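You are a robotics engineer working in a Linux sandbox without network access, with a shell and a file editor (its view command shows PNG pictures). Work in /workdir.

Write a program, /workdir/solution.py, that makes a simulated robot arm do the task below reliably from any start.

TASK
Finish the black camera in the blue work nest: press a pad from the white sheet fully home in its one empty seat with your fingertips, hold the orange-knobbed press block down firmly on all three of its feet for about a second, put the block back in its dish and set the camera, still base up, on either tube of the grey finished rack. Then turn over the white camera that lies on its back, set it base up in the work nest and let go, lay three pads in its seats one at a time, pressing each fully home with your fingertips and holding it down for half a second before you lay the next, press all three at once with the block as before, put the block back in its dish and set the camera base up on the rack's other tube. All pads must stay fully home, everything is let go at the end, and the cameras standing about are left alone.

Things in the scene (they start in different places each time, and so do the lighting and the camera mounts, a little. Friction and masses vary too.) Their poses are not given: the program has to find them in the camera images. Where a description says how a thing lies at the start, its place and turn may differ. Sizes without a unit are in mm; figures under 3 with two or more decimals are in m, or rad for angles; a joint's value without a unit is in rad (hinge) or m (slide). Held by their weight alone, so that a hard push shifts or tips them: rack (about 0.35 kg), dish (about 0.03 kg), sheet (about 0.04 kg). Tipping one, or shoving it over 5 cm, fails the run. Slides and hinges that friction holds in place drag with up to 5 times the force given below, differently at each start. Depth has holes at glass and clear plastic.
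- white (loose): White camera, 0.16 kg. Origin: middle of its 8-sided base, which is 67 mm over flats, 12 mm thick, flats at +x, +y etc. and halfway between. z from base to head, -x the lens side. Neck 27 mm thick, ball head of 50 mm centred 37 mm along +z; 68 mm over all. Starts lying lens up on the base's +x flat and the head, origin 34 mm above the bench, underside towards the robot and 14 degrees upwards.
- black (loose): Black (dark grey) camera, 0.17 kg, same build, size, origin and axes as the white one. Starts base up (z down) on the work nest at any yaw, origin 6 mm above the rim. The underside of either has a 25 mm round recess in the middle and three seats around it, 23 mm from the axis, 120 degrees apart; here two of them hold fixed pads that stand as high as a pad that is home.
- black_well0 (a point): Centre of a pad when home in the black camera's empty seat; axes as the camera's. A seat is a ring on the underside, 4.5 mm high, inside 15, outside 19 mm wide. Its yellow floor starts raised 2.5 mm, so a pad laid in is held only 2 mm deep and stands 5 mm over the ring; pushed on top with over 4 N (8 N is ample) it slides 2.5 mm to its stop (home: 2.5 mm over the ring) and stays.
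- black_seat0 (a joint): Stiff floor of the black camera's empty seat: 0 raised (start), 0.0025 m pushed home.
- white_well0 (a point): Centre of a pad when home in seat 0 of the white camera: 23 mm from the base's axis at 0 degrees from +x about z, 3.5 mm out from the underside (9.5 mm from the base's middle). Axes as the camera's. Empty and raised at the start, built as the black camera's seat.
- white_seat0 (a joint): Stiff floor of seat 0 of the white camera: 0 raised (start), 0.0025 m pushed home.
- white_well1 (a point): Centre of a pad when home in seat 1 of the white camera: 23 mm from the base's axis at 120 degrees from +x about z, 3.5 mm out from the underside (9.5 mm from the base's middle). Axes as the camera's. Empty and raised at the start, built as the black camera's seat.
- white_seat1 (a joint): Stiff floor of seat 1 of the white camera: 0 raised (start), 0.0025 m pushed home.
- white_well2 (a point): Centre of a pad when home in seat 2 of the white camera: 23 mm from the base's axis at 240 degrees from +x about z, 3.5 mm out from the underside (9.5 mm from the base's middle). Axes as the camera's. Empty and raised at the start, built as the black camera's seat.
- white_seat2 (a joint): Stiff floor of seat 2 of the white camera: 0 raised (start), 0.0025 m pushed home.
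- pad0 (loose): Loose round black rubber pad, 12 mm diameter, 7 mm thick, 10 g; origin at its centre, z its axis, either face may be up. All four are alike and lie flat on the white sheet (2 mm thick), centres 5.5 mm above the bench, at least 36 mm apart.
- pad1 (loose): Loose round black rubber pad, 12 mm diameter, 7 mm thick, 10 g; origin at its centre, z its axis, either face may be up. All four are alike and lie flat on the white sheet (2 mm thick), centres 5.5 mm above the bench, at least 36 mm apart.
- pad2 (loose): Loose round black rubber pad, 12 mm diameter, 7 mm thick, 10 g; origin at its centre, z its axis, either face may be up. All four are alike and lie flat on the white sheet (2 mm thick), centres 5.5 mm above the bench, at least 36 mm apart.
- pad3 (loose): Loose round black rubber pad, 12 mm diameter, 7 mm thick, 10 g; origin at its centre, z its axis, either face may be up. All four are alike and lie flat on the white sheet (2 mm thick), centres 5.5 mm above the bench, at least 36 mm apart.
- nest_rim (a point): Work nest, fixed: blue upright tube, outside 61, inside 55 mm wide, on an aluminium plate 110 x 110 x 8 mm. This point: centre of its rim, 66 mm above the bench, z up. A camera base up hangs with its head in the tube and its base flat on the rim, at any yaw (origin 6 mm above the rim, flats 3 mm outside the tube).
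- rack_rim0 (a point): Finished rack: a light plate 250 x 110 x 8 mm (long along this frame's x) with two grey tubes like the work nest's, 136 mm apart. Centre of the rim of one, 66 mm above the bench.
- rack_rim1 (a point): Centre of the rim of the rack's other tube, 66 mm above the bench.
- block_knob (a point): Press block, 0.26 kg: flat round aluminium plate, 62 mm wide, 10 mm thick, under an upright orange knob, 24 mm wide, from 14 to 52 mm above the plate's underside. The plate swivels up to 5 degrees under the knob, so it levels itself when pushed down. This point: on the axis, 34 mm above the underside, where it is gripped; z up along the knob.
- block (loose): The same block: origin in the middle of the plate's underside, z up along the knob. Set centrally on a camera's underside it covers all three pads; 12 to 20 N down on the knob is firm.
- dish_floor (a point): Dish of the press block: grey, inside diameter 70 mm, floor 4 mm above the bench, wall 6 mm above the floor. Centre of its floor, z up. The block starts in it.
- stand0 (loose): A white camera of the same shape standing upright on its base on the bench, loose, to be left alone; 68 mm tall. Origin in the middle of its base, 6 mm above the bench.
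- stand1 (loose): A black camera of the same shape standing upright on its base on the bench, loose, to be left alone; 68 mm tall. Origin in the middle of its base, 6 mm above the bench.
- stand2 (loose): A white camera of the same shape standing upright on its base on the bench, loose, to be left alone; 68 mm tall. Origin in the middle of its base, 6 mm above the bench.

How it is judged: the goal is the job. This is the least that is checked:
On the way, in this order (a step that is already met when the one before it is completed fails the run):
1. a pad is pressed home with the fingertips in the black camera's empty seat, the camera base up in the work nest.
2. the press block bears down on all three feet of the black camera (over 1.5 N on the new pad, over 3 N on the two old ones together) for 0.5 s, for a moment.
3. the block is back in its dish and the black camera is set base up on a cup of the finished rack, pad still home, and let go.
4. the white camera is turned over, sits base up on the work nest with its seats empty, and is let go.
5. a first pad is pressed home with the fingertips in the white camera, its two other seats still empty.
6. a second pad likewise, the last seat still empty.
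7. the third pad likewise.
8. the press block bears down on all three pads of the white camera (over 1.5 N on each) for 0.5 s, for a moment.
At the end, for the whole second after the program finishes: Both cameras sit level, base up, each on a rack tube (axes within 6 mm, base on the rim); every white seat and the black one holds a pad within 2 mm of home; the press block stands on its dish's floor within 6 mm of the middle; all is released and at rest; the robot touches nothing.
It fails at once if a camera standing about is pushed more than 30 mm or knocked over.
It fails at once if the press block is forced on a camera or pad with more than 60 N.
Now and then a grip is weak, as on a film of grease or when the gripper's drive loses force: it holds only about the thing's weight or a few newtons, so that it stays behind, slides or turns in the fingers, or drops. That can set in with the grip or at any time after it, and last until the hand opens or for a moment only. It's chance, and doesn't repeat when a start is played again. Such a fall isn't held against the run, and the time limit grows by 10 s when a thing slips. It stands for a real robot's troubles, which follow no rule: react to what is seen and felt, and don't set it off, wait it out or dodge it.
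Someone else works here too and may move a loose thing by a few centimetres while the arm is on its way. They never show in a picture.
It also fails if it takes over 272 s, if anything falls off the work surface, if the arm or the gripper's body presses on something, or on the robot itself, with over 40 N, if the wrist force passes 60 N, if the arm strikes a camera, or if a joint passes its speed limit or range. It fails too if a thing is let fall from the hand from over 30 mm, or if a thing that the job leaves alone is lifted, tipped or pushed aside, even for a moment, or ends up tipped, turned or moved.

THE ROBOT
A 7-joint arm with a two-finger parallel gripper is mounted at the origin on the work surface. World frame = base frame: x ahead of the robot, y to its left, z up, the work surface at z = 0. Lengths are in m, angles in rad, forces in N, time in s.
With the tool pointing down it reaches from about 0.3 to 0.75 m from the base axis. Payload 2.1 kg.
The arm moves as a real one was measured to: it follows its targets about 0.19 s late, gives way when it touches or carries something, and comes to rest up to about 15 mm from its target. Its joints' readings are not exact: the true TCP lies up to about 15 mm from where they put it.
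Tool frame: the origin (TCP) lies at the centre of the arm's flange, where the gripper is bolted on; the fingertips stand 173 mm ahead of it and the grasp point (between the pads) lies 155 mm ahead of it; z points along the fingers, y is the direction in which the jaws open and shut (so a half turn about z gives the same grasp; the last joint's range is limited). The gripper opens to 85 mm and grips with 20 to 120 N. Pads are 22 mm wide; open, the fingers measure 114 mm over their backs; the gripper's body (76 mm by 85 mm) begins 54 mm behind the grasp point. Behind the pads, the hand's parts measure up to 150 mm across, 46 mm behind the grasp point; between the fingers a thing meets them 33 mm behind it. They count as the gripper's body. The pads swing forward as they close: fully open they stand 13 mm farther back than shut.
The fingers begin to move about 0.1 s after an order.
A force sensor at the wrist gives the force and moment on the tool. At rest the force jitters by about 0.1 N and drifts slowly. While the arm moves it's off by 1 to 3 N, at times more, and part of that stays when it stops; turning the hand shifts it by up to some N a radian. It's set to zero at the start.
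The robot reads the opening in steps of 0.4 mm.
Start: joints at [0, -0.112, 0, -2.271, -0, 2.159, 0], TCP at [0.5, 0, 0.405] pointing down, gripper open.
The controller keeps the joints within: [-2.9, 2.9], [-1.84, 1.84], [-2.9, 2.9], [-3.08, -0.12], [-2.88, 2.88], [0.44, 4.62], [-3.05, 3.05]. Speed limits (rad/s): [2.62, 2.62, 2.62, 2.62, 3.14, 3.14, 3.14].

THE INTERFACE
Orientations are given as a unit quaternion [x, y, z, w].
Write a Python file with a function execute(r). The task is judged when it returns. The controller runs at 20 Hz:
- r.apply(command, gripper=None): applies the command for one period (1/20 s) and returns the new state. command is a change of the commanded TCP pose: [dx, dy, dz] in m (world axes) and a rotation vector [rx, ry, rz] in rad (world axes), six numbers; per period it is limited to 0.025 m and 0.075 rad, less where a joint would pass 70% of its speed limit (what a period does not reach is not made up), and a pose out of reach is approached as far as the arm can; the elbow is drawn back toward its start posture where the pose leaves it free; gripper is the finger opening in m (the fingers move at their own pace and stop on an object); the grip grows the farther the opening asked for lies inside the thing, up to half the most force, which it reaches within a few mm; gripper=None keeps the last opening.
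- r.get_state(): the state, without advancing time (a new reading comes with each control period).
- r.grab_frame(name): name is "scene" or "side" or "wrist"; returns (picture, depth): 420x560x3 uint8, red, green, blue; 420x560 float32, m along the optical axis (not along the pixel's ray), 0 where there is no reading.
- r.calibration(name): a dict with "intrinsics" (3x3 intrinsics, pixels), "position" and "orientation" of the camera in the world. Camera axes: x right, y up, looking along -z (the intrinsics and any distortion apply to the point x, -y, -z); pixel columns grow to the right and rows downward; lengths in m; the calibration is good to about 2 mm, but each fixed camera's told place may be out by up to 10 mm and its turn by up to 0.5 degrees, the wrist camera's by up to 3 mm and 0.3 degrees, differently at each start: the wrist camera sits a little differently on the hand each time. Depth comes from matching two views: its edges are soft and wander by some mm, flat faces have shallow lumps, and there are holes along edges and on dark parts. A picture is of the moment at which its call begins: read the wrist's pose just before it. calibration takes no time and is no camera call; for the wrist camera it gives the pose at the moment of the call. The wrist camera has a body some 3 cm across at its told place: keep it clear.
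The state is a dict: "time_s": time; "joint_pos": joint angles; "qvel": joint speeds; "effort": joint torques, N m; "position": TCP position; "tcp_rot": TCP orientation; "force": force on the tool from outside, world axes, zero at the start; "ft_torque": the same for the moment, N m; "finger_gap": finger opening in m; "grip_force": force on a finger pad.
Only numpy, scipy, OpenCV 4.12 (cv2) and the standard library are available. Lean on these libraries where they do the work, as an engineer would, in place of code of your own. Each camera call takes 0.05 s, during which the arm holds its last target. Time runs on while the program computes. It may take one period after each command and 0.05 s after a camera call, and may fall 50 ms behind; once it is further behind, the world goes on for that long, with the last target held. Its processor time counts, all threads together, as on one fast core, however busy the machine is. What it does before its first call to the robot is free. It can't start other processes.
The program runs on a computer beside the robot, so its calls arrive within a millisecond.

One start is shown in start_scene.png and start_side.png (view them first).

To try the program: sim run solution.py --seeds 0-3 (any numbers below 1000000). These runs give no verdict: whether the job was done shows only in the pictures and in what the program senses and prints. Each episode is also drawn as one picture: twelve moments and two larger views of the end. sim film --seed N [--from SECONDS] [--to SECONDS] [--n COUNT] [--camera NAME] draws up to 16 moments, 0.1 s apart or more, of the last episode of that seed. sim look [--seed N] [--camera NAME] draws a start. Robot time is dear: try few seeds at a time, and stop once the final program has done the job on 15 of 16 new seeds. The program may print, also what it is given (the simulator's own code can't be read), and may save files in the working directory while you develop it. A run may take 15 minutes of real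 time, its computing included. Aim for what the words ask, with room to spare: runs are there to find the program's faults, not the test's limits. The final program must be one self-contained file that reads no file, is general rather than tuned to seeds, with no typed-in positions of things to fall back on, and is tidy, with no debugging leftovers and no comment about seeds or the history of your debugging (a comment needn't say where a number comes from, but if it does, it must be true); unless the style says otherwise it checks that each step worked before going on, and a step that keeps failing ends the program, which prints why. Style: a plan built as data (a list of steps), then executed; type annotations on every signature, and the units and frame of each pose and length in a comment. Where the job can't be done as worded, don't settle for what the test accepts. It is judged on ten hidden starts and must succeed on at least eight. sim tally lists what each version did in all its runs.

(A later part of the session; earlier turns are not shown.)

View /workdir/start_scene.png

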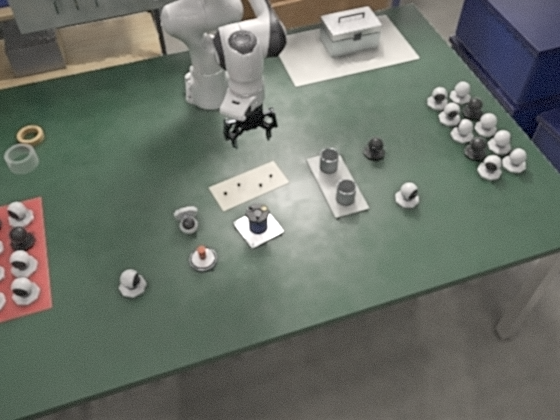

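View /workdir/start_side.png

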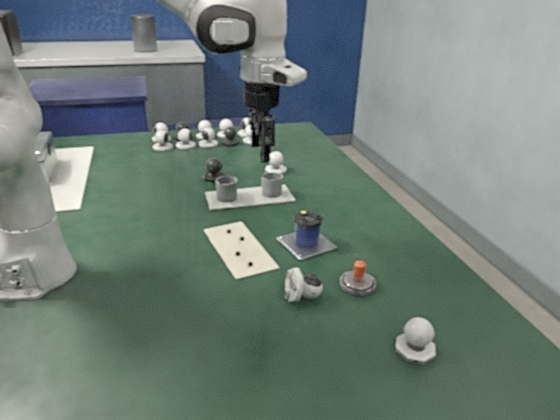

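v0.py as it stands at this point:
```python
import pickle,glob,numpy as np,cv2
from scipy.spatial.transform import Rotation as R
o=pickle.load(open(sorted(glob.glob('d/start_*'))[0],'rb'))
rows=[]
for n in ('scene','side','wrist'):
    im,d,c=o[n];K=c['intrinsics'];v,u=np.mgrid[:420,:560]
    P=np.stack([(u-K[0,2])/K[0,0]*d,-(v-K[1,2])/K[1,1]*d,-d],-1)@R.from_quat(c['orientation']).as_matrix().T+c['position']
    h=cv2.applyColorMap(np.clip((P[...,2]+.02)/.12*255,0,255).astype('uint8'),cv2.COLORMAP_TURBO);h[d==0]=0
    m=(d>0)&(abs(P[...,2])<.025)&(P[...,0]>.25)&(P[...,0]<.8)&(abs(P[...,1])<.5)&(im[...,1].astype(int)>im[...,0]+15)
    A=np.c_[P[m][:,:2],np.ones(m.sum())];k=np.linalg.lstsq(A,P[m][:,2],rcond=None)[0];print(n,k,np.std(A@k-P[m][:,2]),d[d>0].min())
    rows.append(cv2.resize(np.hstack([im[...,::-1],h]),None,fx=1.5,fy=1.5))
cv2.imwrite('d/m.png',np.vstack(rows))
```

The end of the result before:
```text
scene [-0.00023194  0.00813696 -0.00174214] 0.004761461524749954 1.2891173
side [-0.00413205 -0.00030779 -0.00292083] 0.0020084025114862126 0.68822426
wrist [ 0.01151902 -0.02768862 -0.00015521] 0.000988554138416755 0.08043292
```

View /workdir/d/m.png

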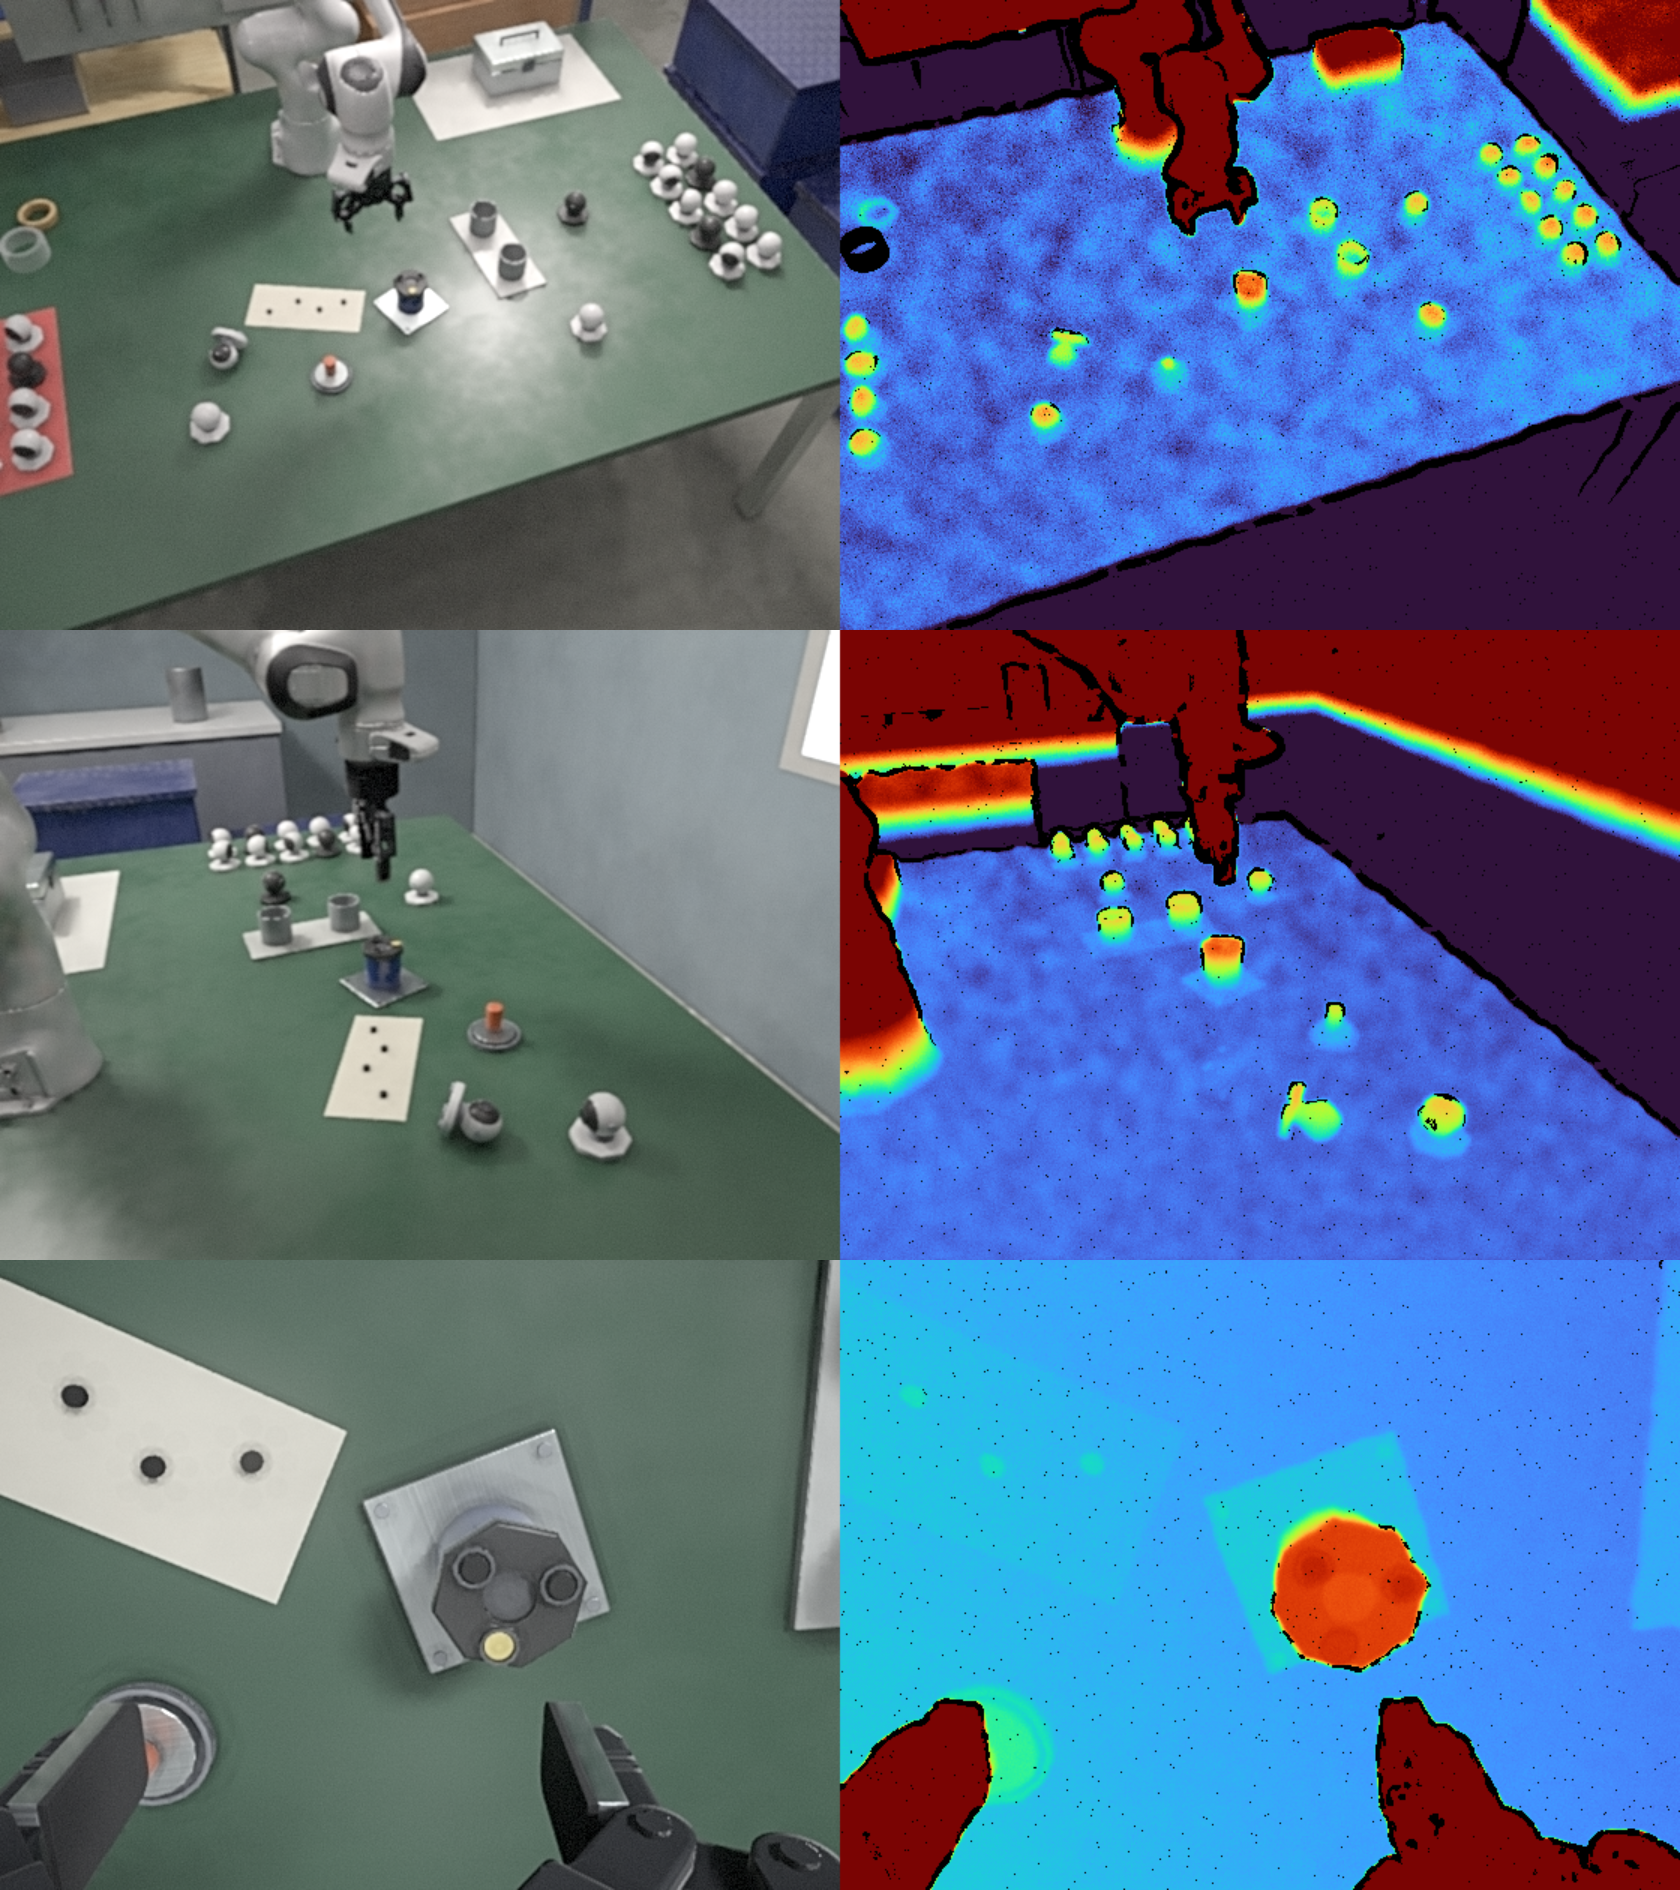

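```bash
cd /workdir; cat >> v0.py <<'E'
im,d,c=o['side'];K=c['intrinsics']
P=np.stack([(u-K[0,2])/K[0,0]*d,-(v-K[1,2])/K[1,1]*d,-d],-1)@R.from_quat(c['orientation']).as_matrix().T+c['position']
for n,(a,b) in dict(nest=(383,945),knob=(494,1012),white=(465,1105),r0=(275,925),r1=(343,912),sheet=(375,1060)).items(): print(n,P[int((b-630)/1.5),int(a/1.5)].round(3))
E
python3 v0.py
cat > p1.py <<'E'
import numpy as np, pickle, time, os
from scipy.spatial.transform import Rotation as R
def execute(r):
    log=[];fr=[]
    cmd=np.array([.5,0,.405])
    def ap(d,g=None,w=(0,0,0)):
        nonlocal cmd
        s=r.apply(list(d)+list(w),g); cmd=cmd+d; log.append((cmd.copy(),s))
    def snap(t):
        s=r.get_state();c=r.calibration('wrist');im,d=r.grab_frame('wrist');fr.append((t,im,d,c,s))
    def mv(d,n,wait=20,g=None):
        t=np.linspace(0,1,n+1);u=np.diff(3*t*t-2*t**3)
        for k in u: ap(np.array(d)*k,g)
        for k in range(wait): ap(np.zeros(3))
    snap('open')
    for g in (.067,.04,.012,0):
        mv([0,0,0],1,20,g);snap('g%g'%g)
    mv([0.03,0.0,-.12],20,30);snap('a')
    for ax in range(3):
        for sg in (1,-1):
            for i in range(6):
                d=np.zeros(3);d[ax]=.002*sg;mv(d,1,10);snap('s')
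    mv([0,0,.05],10,10,.085)
    for d in ([0,-.15,0],[0,.15,0],[-.1,0,0],[.1,0,0]): mv(d,20,30);snap('b')
    pickle.dump((log,fr),open('d/p1.pkl','wb'))
E
sim run p1.py --seeds 1
cat > v1.py <<'E'
import pickle,numpy as np,cv2
from scipy.spatial.transform import Rotation as R
np.set_printoptions(precision=2,suppress=True,linewidth=200)
log,fr=pickle.load(open('d/p1.pkl','rb'))
for i,(c,s) in enumerate(log):
    if (i<140 and i%3==0) or (134<i<530 and (i-133)%11==0) or (i>550 and i%4==0): print(i,round(s['time_s'],2),c*1e3,s['position']*1e3,(s['position']-c)*1e3,np.degrees((R.from_quat(s['tcp_rot'])*R.from_quat([1,0,0,0]).inv()).as_rotvec()),s['force'],round(s['finger_gap']*1e3,1),round(s['grip_force'],1))
cv2.imwrite('d/m.png',np.vstack([np.hstack([f[1] for f in fr[:3]]),np.hstack([f[1] for f in fr[3:6]])])[...,::-1])
E
python3 v1.py
```

View /workdir/d/m.png

```text
scene [-0.00023194  0.00813696 -0.00174214] 0.004761461524749954 1.2891173
side [-0.00413205 -0.00030779 -0.00292083] 0.0020084025114862126 0.68822426
wrist [ 0.01151902 -0.02768862 -0.00015521] 0.000988554138416755 0.08043292
nest [0.521 0.064 0.072]
knob [ 0.63  -0.144  0.047]
white [ 0.52  -0.308  0.038]
r0 [0.366 0.254 0.049]
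r1 [0.496 0.267 0.046]
sheet [ 0.452 -0.131 -0.004]
seed 1: stopped at 39.80 s: the program stopped with an error, or used up its computing time (39.8 s)
  peaks (forces smoothed over 0.04 s; joint_speed as a share of its limit): {'wrist_N': 1.14, 'joint_speed': 0.18}
  printed:
    Traceback (most recent call last):
      File "/workdir/p1.py", line 25, in execute
        pickle.dump((log,fr),open('d/p1.pkl','wb'))
        ~~~~~~~~~~~^^^^^^^^^^^^^^^^^^^^^^^^^^^^^^^^
    OSError: [Errno 27] File too large
seed 1 drawn, picture: /workdir/pics/film_3_1.png
1 run
Traceback (most recent call last):
  File "/workdir/v1.py", line 4, in <module>
    log,fr=pickle.load(open('d/p1.pkl','rb'))
           ~~~~~~~~~~~^^^^^^^^^^^^^^^^^^^^^^^
_pickle.UnpicklingError: pickle data was truncated
```

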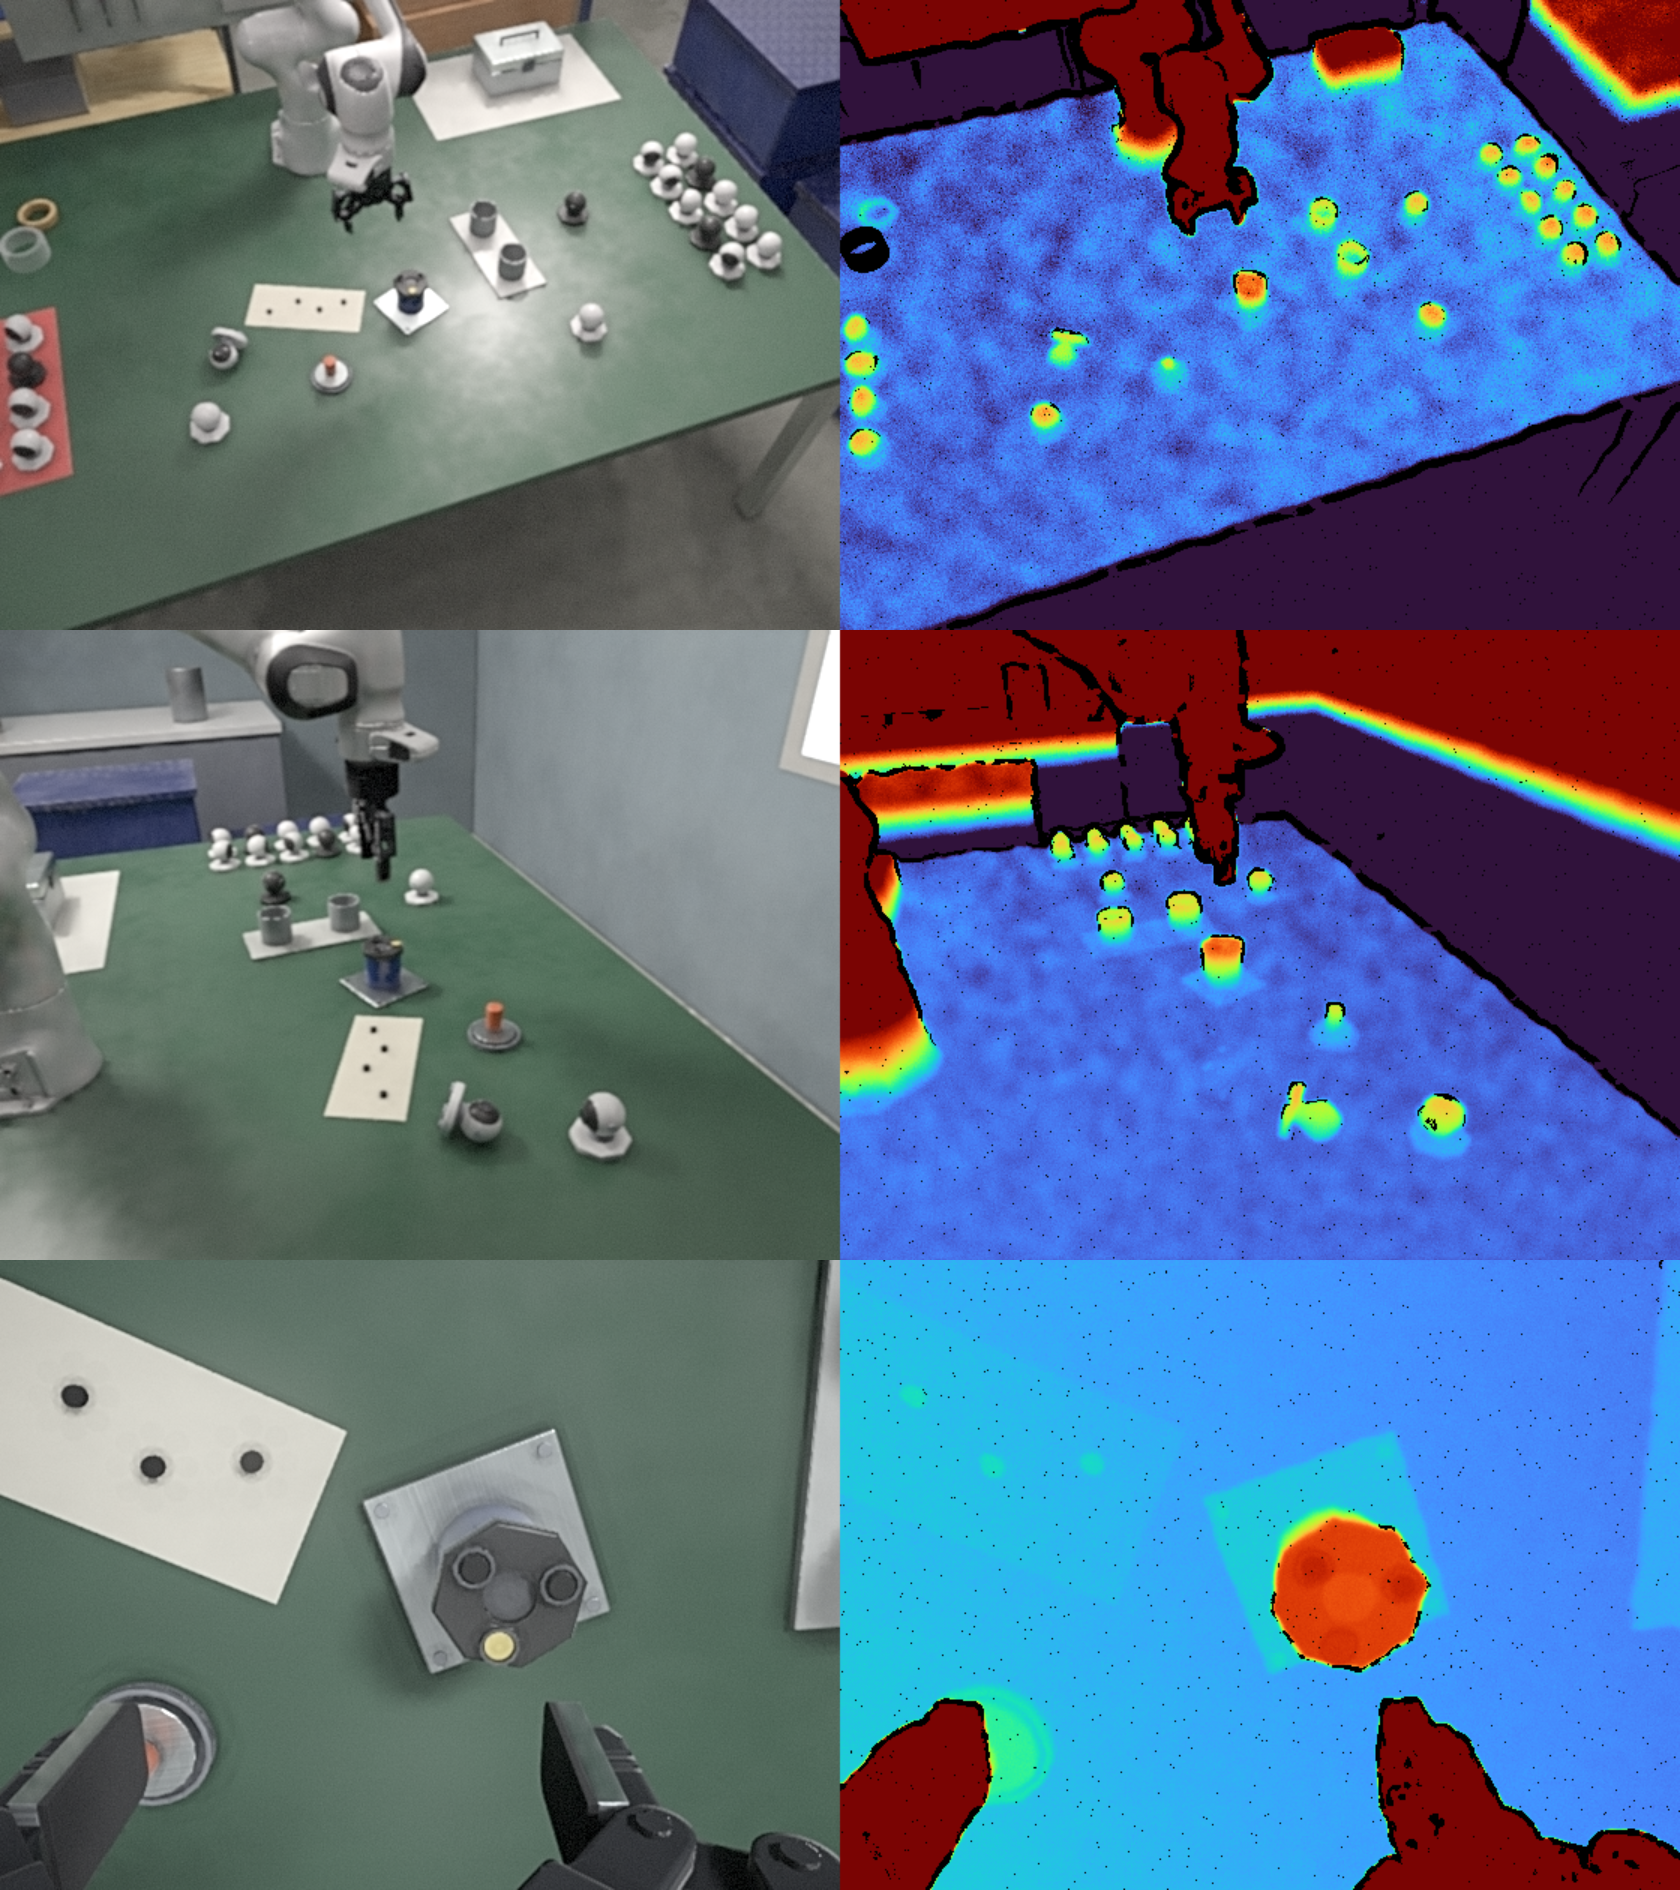

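```bash
cd /workdir; ls -la d; df -h . | tail -1; mkdir -p d/p1; sed -i "s|fr.append((t,im,d,c,s))|pickle.dump((t,im,d,c,s),open('d/p1/%03d.pkl'%len(fr),'wb'));fr.append(t)|" p1.py; sim run p1.py --seeds 1
sed -i "s|^for i,(c,s)|fr=[pickle.load(open('d/p1/%03d.pkl'%i,'rb')) for i in range(len(fr))]\nfor i,(c,s)|" v1.py; python3 v1.py
```

View /workdir/d/m.png

```text
total 79040
drwxr-xr-x 2 agent agent     4096 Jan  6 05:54 .
drwxr-xr-x 4 agent agent     4096 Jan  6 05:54 ..
-rw-r--r-- 1 agent agent  3931382 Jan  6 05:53 m.png
-rw-r--r-- 1 agent agent 67108864 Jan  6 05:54 p1.pkl
-rw-r--r-- 1 agent agent  4941046 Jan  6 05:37 start_213827868.pkl
-rw-r--r-- 1 agent agent  4941046 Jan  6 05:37 start_213828081.pkl
/dev/vda        252G  1.7G   80G   3% /
seed 1: ran (41.1 s)
  peaks (forces smoothed over 0.04 s; joint_speed as a share of its limit): {'wrist_N': 1.14, 'joint_speed': 0.18}
seed 1 drawn, picture: /workdir/pics/film_4_1.png
1 run
0 0.1 [500.   0. 405.] [499.87  -0.02 402.85] [-0.13 -0.02 -2.15] [ 0.    0.23 -0.  ] [ 0.26 -0.02  0.08] 85.6 0.0
3 0.25 [500.   0. 405.] [499.88  -0.01 402.88] [-0.12 -0.01 -2.12] [ 0.    0.22 -0.  ] [-0.13  0.   -0.33] 73.1 0.0
6 0.4 [500.   0. 405.] [499.87   0.01 402.85] [-0.13  0.01 -2.15] [0.   0.23 0.  ] [ 0.23  0.1  -0.01] 67.1 0.0
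9 0.55 [500.   0. 405.] [499.89   0.05 402.89] [-0.11  0.05 -2.11] [0.   0.22 0.  ] [-0.03  0.06  0.38] 67.1 0.0
12 0.7 [500.   0. 405.] [499.88   0.   402.87] [-0.12  0.   -2.13] [-0.    0.22 -0.  ] [0.03 0.36 0.05] 67.1 0.0
15 0.85 [500.   0. 405.] [499.89   0.   402.89] [-0.11  0.   -2.11] [-0.    0.22  0.  ] [-0.07  0.07  0.24] 67.1 0.0
18 1.0 [500.   0. 405.] [499.9    0.01 402.91] [-0.1   0.01 -2.09] [0.   0.22 0.  ] [-0.03  0.05  0.31] 67.1 0.0
21 1.2 [500.   0. 405.] [499.88  -0.02 402.86] [-0.12 -0.02 -2.14] [-0.    0.23 -0.  ] [-0.19  0.14 -0.03] 67.1 0.0
24 1.35 [500.   0. 405.] [499.9    0.03 402.88] [-0.1   0.03 -2.12] [-0.    0.22  0.  ] [ 0.05 -0.15  0.03] 54.0 0.0
27 1.5 [500.   0. 405.] [499.89  -0.01 402.86] [-0.11 -0.01 -2.14] [-0.    0.23  0.  ] [ 0.   -0.28  0.04] 40.1 0.0
30 1.65 [500.   0. 405.] [499.88   0.03 402.85] [-0.12  0.03 -2.15] [-0.    0.23  0.  ] [0.06 0.16 0.28] 40.1 0.0
33 1.8 [500.   0. 405.] [499.89   0.   402.87] [-0.11  0.   -2.13] [ 0.    0.22 -0.  ] [ 0.03 -0.14  0.43] 40.1 0.0
36 1.95 [500.   0. 405.] [499.88  -0.06 402.84] [-0.12 -0.06 -2.16] [ 0.    0.23 -0.01] [0.08 0.08 0.14] 40.1 0.0
39 2.1 [500.   0. 405.] [499.89   0.02 402.89] [-0.11  0.02 -2.11] [0.   0.22 0.  ] [0.11 0.07 0.73] 40.1 0.0
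42 2.3 [500.   0. 405.] [499.87   0.01 402.86] [-0.13  0.01 -2.14] [-0.    0.23  0.  ] [0.27 0.18 0.04] 40.1 0.0
45 2.45 [500.   0. 405.] [499.9    0.   402.91] [-0.1   0.   -2.09] [-0.    0.22  0.  ] [-0.01  0.21  0.15] 26.6 0.0
48 2.6 [500.   0. 405.] [499.9   -0.01 402.88] [-0.1  -0.01 -2.12] [ 0.    0.22 -0.  ] [-0.04 -0.01 -0.14] 12.1 0.0
51 2.75 [500.   0. 405.] [499.88  -0.01 402.87] [-0.12 -0.01 -2.13] [ 0.    0.23 -0.01] [0.15 0.05 0.09] 12.1 0.0
54 2.9 [500.   0. 405.] [499.87   0.01 402.88] [-0.13  0.01 -2.12] [0.   0.22 0.  ] [-0.12  0.14 -0.09] 12.1 0.0
57 3.05 [500.   0. 405.] [499.89  -0.   402.86] [-0.11 -0.   -2.14] [-0.    0.22  0.  ] [-0.13  0.16  0.14] 12.1 0.0
60 3.2 [500.   0. 405.] [499.9   -0.02 402.89] [-0.1  -0.02 -2.11] [ 0.    0.22 -0.  ] [-0.03  0.39  0.17] 12.1 0.0
63 3.4 [500.   0. 405.] [499.88  -0.   402.87] [-0.12 -0.   -2.13] [0.   0.23 0.  ] [-0.13  0.24  0.45] 12.1 0.0
66 3.55 [500.   0. 405.] [499.89  -0.01 402.85] [-0.11 -0.01 -2.15] [ 0.    0.22 -0.  ] [0.12 0.4  0.21] 0.4 0.0
69 3.7 [500.   0. 405.] [499.86   0.02 402.84] [-0.14  0.02 -2.16] [0.   0.23 0.  ] [-0.1   0.11  0.07] 0.0 0.0
72 3.85 [500.   0. 405.] [499.88  -0.01 402.85] [-0.12 -0.01 -2.15] [ 0.    0.23 -0.  ] [-0.05  0.4   0.11] 0.0 0.0
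75 4.0 [500.   0. 405.] [499.88   0.   402.86] [-0.12  0.   -2.14] [-0.    0.23  0.  ] [-0.09  0.42  0.1 ] 0.0 0.0
78 4.15 [500.   0. 405.] [499.9   -0.03 402.87] [-0.1  -0.03 -2.13] [-0.    0.22 -0.  ] [-0.02  0.23 -0.05] 0.0 0.0
81 4.3 [500.   0. 405.] [499.89   0.   402.88] [-0.11  0.   -2.12] [ 0.    0.22 -0.  ] [-0.48  0.33  0.09] 0.0 0.0
84 4.5 [500.22   0.   404.13] [499.89   0.01 402.84] [-0.33  0.01 -1.29] [ 0.    0.23 -0.  ] [-0.06  0.44  0.38] 0.0 0.0
87 4.65 [503.12   0.   392.52] [499.89  -0.01 402.54] [-3.23 -0.01 10.02] [ 0.    0.26 -0.  ] [-0.07 -0.19  0.66] 0.0 0.0
90 4.8 [508.45   0.   371.19] [500.63  -0.02 396.89] [-7.82 -0.02 25.7 ] [ 0.    0.46 -0.  ] [0.31 0.63 1.28] 0.0 0.0
93 4.95 [515.   0. 345.] [504.12   0.03 380.07] [-10.88   0.03  35.07] [0.   0.35 0.  ] [-0.28 -0.48  0.41] 0.0 0.0
96 5.1 [521.55   0.   318.81] [509.77   0.04 354.1 ] [-11.78   0.04  35.29] [0.   0.38 0.  ] [0.35 0.93 0.07] 0.0 0.0
99 5.25 [526.88   0.   297.48] [516.28   0.02 325.73] [-10.6    0.02  28.25] [-0.    0.54  0.  ] [-0.03  0.66 -1.07] 0.0 0.0
102 5.4 [529.78   0.   285.87] [521.05   0.04 300.42] [-8.73  0.04 14.55] [-0.    0.72  0.01] [ 0.15 -0.39 -0.58] 0.0 0.0
105 5.55 [530.   0. 285.] [523.3    0.02 283.62] [-6.7   0.02 -1.38] [-0.    0.94  0.  ] [ 0.58  0.18 -0.73] 0.0 0.0
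108 5.7 [530.   0. 285.] [524.53  -0.02 279.  ] [-5.47 -0.02 -6.  ] [-0.    1.06 -0.  ] [-0.11  0.16 -0.54] 0.0 0.0
111 5.85 [530.   0. 285.] [525.83  -0.04 280.43] [-4.17 -0.04 -4.57] [ 0.    0.85 -0.01] [-0.03  0.11  0.14] 0.0 0.0
114 6.0 [530.   0. 285.] [526.45   0.04 281.12] [-3.55  0.04 -3.88] [0.   0.75 0.01] [-0.77  0.07  0.19] 0.0 0.0
117 6.15 [530.   0. 285.] [526.45  -0.04 281.11] [-3.55 -0.04 -3.89] [-0.    0.75 -0.  ] [-0.46  0.36 -0.  ] 0.0 0.0
120 6.3 [530.   0. 285.] [526.45   0.01 281.1 ] [-3.55  0.01 -3.9 ] [0.   0.75 0.  ] [-0.3   0.25 -0.05] 0.0 0.0
123 6.45 [530.   0. 285.] [526.46  -0.01 281.13] [-3.54 -0.01 -3.87] [ 0.    0.75 -0.  ] [-0.44  0.26 -0.02] 0.0 0.0
126 6.6 [530.   0. 285.] [526.46   0.01 281.11] [-3.54  0.01 -3.89] [ 0.    0.75 -0.  ] [-0.23  0.53 -0.05] 0.0 0.0
129 6.75 [530.   0. 285.] [526.46  -0.01 281.08] [-3.54 -0.01 -3.92] [-0.    0.75  0.  ] [-0.3   0.54  0.04] 0.0 0.0
132 6.9 [530.   0. 285.] [526.46   0.01 281.12] [-3.54  0.01 -3.88] [-0.    0.75  0.  ] [-0.5   0.39  0.01] 0.0 0.0
135 7.1 [532.   0. 285.] [526.45   0.02 281.11] [-5.55  0.02 -3.89] [0.   0.75 0.  ] [-0.46  0.27 -0.09] 0.0 0.0
138 7.25 [532.   0. 285.] [527.03   0.   281.78] [-4.97  0.   -3.22] [ 0.    0.65 -0.  ] [-0.53  0.21  0.  ] 0.0 0.0
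144 7.55 [532.   0. 285.] [527.43   0.05 282.22] [-4.57  0.05 -2.78] [0.   0.59 0.  ] [-0.29  0.12  0.1 ] 0.0 0.0
155 8.15 [534.   0. 285.] [528.55  -0.01 283.27] [-5.45 -0.01 -1.73] [ 0.    0.43 -0.  ] [0.18 0.05 0.42] 0.0 0.0
166 8.75 [536.   0. 285.] [530.59   0.02 283.03] [-5.41  0.02 -1.97] [-0.    0.36  0.  ] [0.02 0.23 0.25] 0.0 0.0
177 9.35 [538.   0. 285.] [532.63  -0.02 282.95] [-5.37 -0.02 -2.05] [-0.    0.27  0.  ] [0.05 0.08 0.12] 0.0 0.0
188 9.95 [540.   0. 285.] [534.63   0.01 282.79] [-5.37  0.01 -2.21] [-0.   0.2 -0. ] [-0.43  0.29  0.12] 0.0 0.0
199 10.55 [542.   0. 285.] [536.69   0.06 282.75] [-5.31  0.06 -2.25] [0.   0.1  0.01] [0.42 0.35 0.18] 0.0 0.0
210 11.15 [540.   0. 285.] [536.71   0.   282.69] [-3.29  0.   -2.31] [0.   0.11 0.  ] [ 0.22  0.33 -0.15] 0.0 0.0
221 11.75 [538.   0. 285.] [536.7   -0.02 282.74] [-1.3  -0.02 -2.26] [ 0.   0.1 -0. ] [0.43 0.49 0.16] 0.0 0.0
232 12.35 [536.   0. 285.] [536.72  -0.01 282.74] [ 0.72 -0.01 -2.26] [-0.    0.11 -0.  ] [0.41 0.02 0.17] 0.0 0.0
243 12.95 [534.   0. 285.] [535.69   0.03 281.56] [ 1.69  0.03 -3.44] [0.   0.27 0.  ] [-0.26  0.56  0.69] 0.0 0.0
254 13.55 [532.   0. 285.] [534.64  -0.01 280.36] [ 2.64 -0.01 -4.64] [-0.    0.45 -0.  ] [0.32 0.35 0.25] 0.0 0.0
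265 14.15 [530.   0. 285.] [533.61   0.01 279.18] [ 3.61  0.01 -5.82] [-0.    0.62  0.  ] [ 0.3   0.47 -0.19] 0.0 0.0
276 14.75 [530.   2. 285.] [533.59  -0.02 279.18] [ 3.59 -2.02 -5.82] [-0.    0.62 -0.  ] [ 0.23  0.27 -0.15] 0.0 0.0
287 15.35 [530.   4. 285.] [533.57   1.29 279.13] [ 3.57 -2.71 -5.87] [-0.    0.62  0.14] [0.19 0.11 0.09] 0.0 0.0
298 15.95 [530.   6. 285.] [533.6    3.04 279.17] [ 3.6  -2.96 -5.83] [-0.    0.61  0.33] [-0.34  0.18 -0.25] 0.0 0.0
309 16.55 [530.   8. 285.] [533.56   4.84 279.15] [ 3.56 -3.16 -5.85] [-0.    0.62  0.49] [-0.47  0.4  -0.07] 0.0 0.0
320 17.15 [530.  10. 285.] [533.56   6.81 279.18] [ 3.56 -3.19 -5.82] [-0.01  0.62  0.5 ] [0.11 0.18 0.02] 0.0 0.0
331 17.75 [530.  12. 285.] [533.52   8.74 279.14] [ 3.52 -3.26 -5.86] [-0.01  0.62  0.49] [0.35 0.06 0.23] 0.0 0.0
342 18.35 [530.  10. 285.] [533.52   8.71 279.17] [ 3.52 -1.29 -5.83] [-0.01  0.62  0.48] [0.26 0.24 0.09] 0.0 0.0
353 18.95 [530.   8. 285.] [533.51   8.73 279.15] [ 3.51  0.73 -5.85] [-0.01  0.62  0.49] [ 0.27  0.38 -0.12] 0.0 0.0
364 19.55 [530.   6. 285.] [533.53   8.73 279.17] [ 3.53  2.73 -5.83] [-0.01  0.62  0.49] [0.06 0.47 0.08] 0.0 0.0
375 20.15 [530.   4. 285.] [533.56   6.74 279.16] [ 3.56  2.74 -5.84] [-0.01  0.62  0.28] [-0.07 -0.17 -0.31] 0.0 0.0
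386 20.75 [530.   2. 285.] [533.56   4.98 279.15] [ 3.56  2.98 -5.85] [-0.02  0.62  0.09] [ 0.36 -0.39  0.07] 0.0 0.0
397 21.35 [530.   0. 285.] [533.59   3.14 279.16] [ 3.59  3.14 -5.84] [-0.03  0.62 -0.11] [ 0.37 -0.02 -0.07] 0.0 0.0
408 21.95 [530.   0. 287.] [533.62   3.15 279.45] [ 3.62  3.15 -7.55] [-0.03  0.59 -0.11] [ 0.53 -0.04 -0.06] 0.0 0.0
419 22.55 [530.   0. 289.] [533.82   3.12 281.51] [ 3.82  3.12 -7.49] [-0.02  0.37 -0.12] [0.09 0.15 0.18] 0.0 0.0
430 23.15 [530.   0. 291.] [533.99   3.15 283.27] [ 3.99  3.15 -7.73] [-0.02  0.18 -0.11] [-0.34  0.59  0.61] 0.0 0.0
441 23.75 [530.   0. 293.] [534.15   3.18 285.09] [ 4.15  3.18 -7.91] [-0.02 -0.02 -0.11] [0.26 0.68 0.04] 0.0 0.0
452 24.35 [530.   0. 295.] [534.3    3.18 286.87] [ 4.3   3.18 -8.13] [-0.02 -0.21 -0.11] [-0.14  0.28  0.6 ] 0.0 0.0
463 24.95 [530.   0. 297.] [534.46   3.14 288.67] [ 4.46  3.14 -8.33] [-0.02 -0.4  -0.11] [0.02 0.28 0.18] 0.0 0.0
474 25.55 [530.   0. 295.] [534.1    3.09 288.25] [ 4.1   3.09 -6.75] [-0.02 -0.34 -0.11] [ 0.11  0.34 -0.15] 0.0 0.0
485 26.15 [530.   0. 293.] [533.27   3.04 287.27] [ 3.27  3.04 -5.73] [-0.02 -0.2  -0.12] [ 0.3   0.44 -0.09] 0.0 0.0
496 26.75 [530.   0. 291.] [532.5    3.03 286.39] [ 2.5   3.03 -4.61] [-0.02 -0.08 -0.12] [ 0.16 -0.01 -0.22] 0.0 0.0
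507 27.35 [530.   0. 289.] [531.7    2.99 285.48] [ 1.7   2.99 -3.52] [-0.02  0.05 -0.13] [ 0.18 -0.18  0.35] 0.0 0.0
518 27.95 [530.   0. 287.] [530.93   2.94 284.59] [ 0.93  2.94 -2.41] [-0.02  0.18 -0.13] [ 0.08  0.27 -0.03] 0.0 0.0
529 28.55 [530.   0. 285.] [530.14   2.96 283.65] [ 0.14  2.96 -1.35] [-0.02  0.31 -0.13] [ 0.26 -0.22 -0.15] 0.0 0.0
552 29.75 [530.    -9.11 335.  ] [531.28   2.83 330.45] [ 1.28 11.94 -4.55] [-0.01 -0.64 -0.14] [0.34 0.48 0.17] 84.8 0.0
556 29.95 [530.   -42.26 335.  ] [531.25  -6.26 330.45] [ 1.25 36.   -4.55] [-0.04 -0.64 -0.43] [ 0.84  1.59 -0.33] 84.8 0.0
560 30.15 [530.   -86.21 335.  ] [529.71 -40.8  330.49] [-0.29 45.41 -4.51] [-0.21 -0.63 -0.55] [-0.11  0.78  0.35] 84.8 0.0
564 30.35 [ 530.   -126.56  335.  ] [525.64 -87.83 331.26] [-4.36 38.73 -3.74] [-0.46 -0.72 -0.67] [ 1.07 -0.19  0.13] 84.8 0.0
568 30.55 [ 530.   -148.91  335.  ] [ 523.83 -127.79  332.17] [-6.17 21.13 -2.83] [-0.73 -0.75 -0.68] [-0.13 -0.56 -0.04] 84.8 0.0
572 30.75 [ 530. -150.  335.] [ 524.43 -147.8   331.57] [-5.57  2.2  -3.43] [-0.88 -0.65 -0.65] [-0.41 -0.38 -0.03] 84.8 0.0
576 30.95 [ 530. -150.  335.] [ 525.51 -149.15  330.74] [-4.49  0.85 -4.26] [-0.9  -0.57 -0.6 ] [ 0.33  0.15 -0.03] 84.8 0.0
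580 31.15 [ 530. -150.  335.] [ 525.66 -148.77  330.74] [-4.34  1.23 -4.26] [-0.89 -0.57 -0.56] [ 0.08  0.51 -0.  ] 84.8 0.0
584 31.35 [ 530. -150.  335.] [ 525.97 -147.75  330.79] [-4.03  2.25 -4.21] [-0.87 -0.58 -0.45] [0.08 0.04 0.24] 84.8 0.0
588 31.55 [ 530. -150.  335.] [ 526.07 -147.39  330.77] [-3.93  2.61 -4.23] [-0.84 -0.58 -0.41] [ 0.09 -0.2   0.27] 84.8 0.0
592 31.75 [ 530. -150.  335.] [ 526.04 -147.56  330.74] [-3.96  2.44 -4.26] [-0.81 -0.59 -0.43] [-0.05 -0.15  0.02] 84.8 0.0
596 31.95 [ 530. -150.  335.] [ 526.03 -147.6   330.72] [-3.97  2.4  -4.28] [-0.77 -0.6  -0.43] [-0.26  0.05  0.13] 84.8 0.0
600 32.2 [ 530.   -148.91  335.  ] [ 526.06 -147.53  330.67] [-3.94  1.39 -4.33] [-0.73 -0.6  -0.43] [-0.16  0.    0.01] 84.8 0.0
604 32.4 [ 530.   -126.56  335.  ] [ 526.62 -145.42  330.68] [ -3.38 -18.86  -4.32] [-0.68 -0.6  -0.2 ] [-0.12 -0.44 -0.25] 84.8 0.0
608 32.6 [530.   -86.21 335.  ] [ 530.9  -127.31  330.09] [  0.9  -41.1   -4.91] [-0.43 -0.52  0.39] [ 0.21 -1.37 -0.04] 84.8 0.0
612 32.8 [530.   -42.26 335.  ] [536.29 -86.51 327.18] [  6.29 -44.25  -7.82] [-0.05 -0.18  0.53] [0.32 0.59 0.2 ] 84.8 0.0
616 33.0 [530.    -9.11 335.  ] [537.49 -39.06 326.3 ] [  7.49 -29.95  -8.7 ] [0.22 0.06 0.66] [-0.84  1.27  0.54] 84.8 0.0
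620 33.2 [530.  -0. 335.] [536.17  -6.21 327.38] [ 6.17 -6.21 -7.62] [0.33 0.07 0.69] [0.27 1.01 0.3 ] 84.8 0.0
624 33.4 [530.  -0. 335.] [535.32   1.25 327.83] [ 5.32  1.25 -7.17] [0.33 0.06 0.63] [-0.12 -0.38  0.03] 84.8 0.0
628 33.6 [530.  -0. 335.] [535.25   1.24 327.73] [ 5.25  1.24 -7.27] [0.33 0.07 0.63] [-0.11 -0.06 -0.15] 84.8 0.0
632 33.8 [530.  -0. 335.] [535.24   1.22 327.72] [ 5.24  1.22 -7.28] [0.33 0.07 0.63] [ 0.21 -0.02  0.07] 84.8 0.0
636 34.0 [530.  -0. 335.] [535.24   0.78 327.73] [ 5.24  0.78 -7.27] [0.33 0.07 0.58] [ 0.28 -0.2  -0.  ] 84.8 0.0
640 34.2 [530.  -0. 335.] [535.24   0.18 327.69] [ 5.24  0.18 -7.31] [0.32 0.08 0.51] [-0.05 -0.   -0.12] 84.8 0.0
644 34.4 [530.  -0. 335.] [535.25  -0.32 327.73] [ 5.25 -0.32 -7.27] [0.32 0.07 0.46] [ 0.05 -0.09 -0.26] 84.8 0.0
648 34.6 [530.  -0. 335.] [535.25  -0.59 327.72] [ 5.25 -0.59 -7.28] [0.31 0.07 0.43] [0.13 0.05 0.26] 84.8 0.0
652 34.85 [523.92  -0.   335.  ] [535.2   -0.53 327.67] [11.27 -0.53 -7.33] [0.29 0.08 0.44] [0.27 0.01 0.26] 84.8 0.0
656 35.05 [501.82  -0.   335.  ] [529.77  -0.6  326.4 ] [27.94 -0.6  -8.6 ] [0.25 0.42 0.43] [ 0.93 -0.05 -0.12] 84.8 0.0
660 35.25 [472.52  -0.   335.  ] [510.59  -0.78 325.54] [38.07 -0.78 -9.46] [0.11 1.2  0.41] [ 0.52 -0.4  -0.51] 84.8 0.0
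664 35.45 [445.62  -0.   335.  ] [482.26  -0.76 326.82] [36.63 -0.76 -8.18] [-0.1   1.69  0.41] [-0.16  0.72  0.68] 84.8 0.0
668 35.65 [430.72  -0.   335.  ] [454.34  -0.71 328.3 ] [23.61 -0.71 -6.7 ] [-0.3   1.72  0.41] [-0.38 -0.09  0.12] 84.8 0.0
672 35.85 [430.  -0. 335.] [436.92  -0.62 329.82] [ 6.92 -0.62 -5.18] [-0.41  1.5   0.41] [-0.16  0.77 -0.12] 84.8 0.0
676 36.05 [430.  -0. 335.] [433.09  -0.68 330.72] [ 3.09 -0.68 -4.28] [-0.42  1.31  0.41] [-0.06  0.11  0.44] 84.8 0.0
680 36.25 [430.  -0. 335.] [433.11  -0.82 330.72] [ 3.11 -0.82 -4.28] [-0.4   1.28  0.39] [0.03 0.18 0.11] 84.8 0.0
684 36.45 [430.  -0. 335.] [433.12  -0.81 330.73] [ 3.12 -0.81 -4.27] [-0.38  1.28  0.39] [-0.12  0.16  0.39] 84.8 0.0
688 36.65 [430.  -0. 335.] [433.11  -0.83 330.74] [ 3.11 -0.83 -4.26] [-0.37  1.27  0.38] [0.16 0.33 0.07] 84.8 0.0
692 36.85 [430.  -0. 335.] [433.1   -0.84 330.73] [ 3.1  -0.84 -4.27] [-0.35  1.27  0.38] [0.32 0.22 0.33] 84.8 0.0
696 37.05 [430.  -0. 335.] [433.12  -0.82 330.73] [ 3.12 -0.82 -4.27] [-0.34  1.28  0.39] [0.17 0.   0.36] 84.8 0.0
700 37.3 [430.72  -0.   335.  ] [433.13  -0.83 330.74] [ 2.41 -0.83 -4.26] [-0.33  1.27  0.39] [-0.1  -0.    0.19] 84.8 0.0
704 37.5 [445.62  -0.   335.  ] [433.38  -0.81 330.94] [-12.25  -0.81  -4.06] [-0.32  1.14  0.39] [0.26 0.5  0.21] 84.8 0.0
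708 37.7 [472.52  -0.   335.  ] [439.75  -0.6  333.98] [-32.77  -0.6   -1.02] [-0.3   0.54  0.42] [-0.85  0.44  0.29] 84.8 0.0
712 37.9 [501.82  -0.   335.  ] [462.64  -0.39 337.49] [-39.19  -0.39   2.49] [-0.2  -0.22  0.45] [-0.14  0.35  0.43] 84.8 0.0
716 38.1 [523.92  -0.   335.  ] [492.35  -0.47 336.24] [-31.57  -0.47   1.24] [-0.06 -0.71  0.44] [0.02 0.15 0.12] 84.8 0.0
720 38.3 [530.  -0. 335.] [516.35  -0.59 332.51] [-13.65  -0.59  -2.49] [ 0.05 -0.95  0.43] [ 0.6  -0.24 -0.02] 84.8 0.0
724 38.5 [530.  -0. 335.] [525.75  -0.63 329.62] [-4.25 -0.63 -5.38] [ 0.09 -0.78  0.43] [0.42 0.18 0.01] 84.8 0.0
728 38.7 [530.  -0. 335.] [526.48  -0.49 329.63] [-3.52 -0.49 -5.37] [ 0.1  -0.73  0.44] [0.05 0.47 0.33] 84.8 0.0
732 38.9 [530.  -0. 335.] [526.53  -0.39 329.69] [-3.47 -0.39 -5.31] [ 0.09 -0.73  0.46] [-0.    0.39  0.03] 84.8 0.0
736 39.1 [530.  -0. 335.] [526.53  -0.47 329.68] [-3.47 -0.47 -5.32] [ 0.09 -0.73  0.44] [0.26 0.53 0.7 ] 84.8 0.0
740 39.3 [530.  -0. 335.] [526.53  -0.44 329.71] [-3.47 -0.44 -5.29] [ 0.09 -0.73  0.45] [0.03 0.53 0.63] 84.8 0.0
744 39.5 [530.  -0. 335.] [526.52  -0.48 329.68] [-3.48 -0.48 -5.32] [ 0.09 -0.73  0.44] [-0.12  0.27  0.23] 84.8 0.0
748 39.7 [530.  -0. 335.] [526.51  -0.46 329.69] [-3.49 -0.46 -5.31] [ 0.08 -0.73  0.45] [0.36 0.73 0.41] 84.8 0.0
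```

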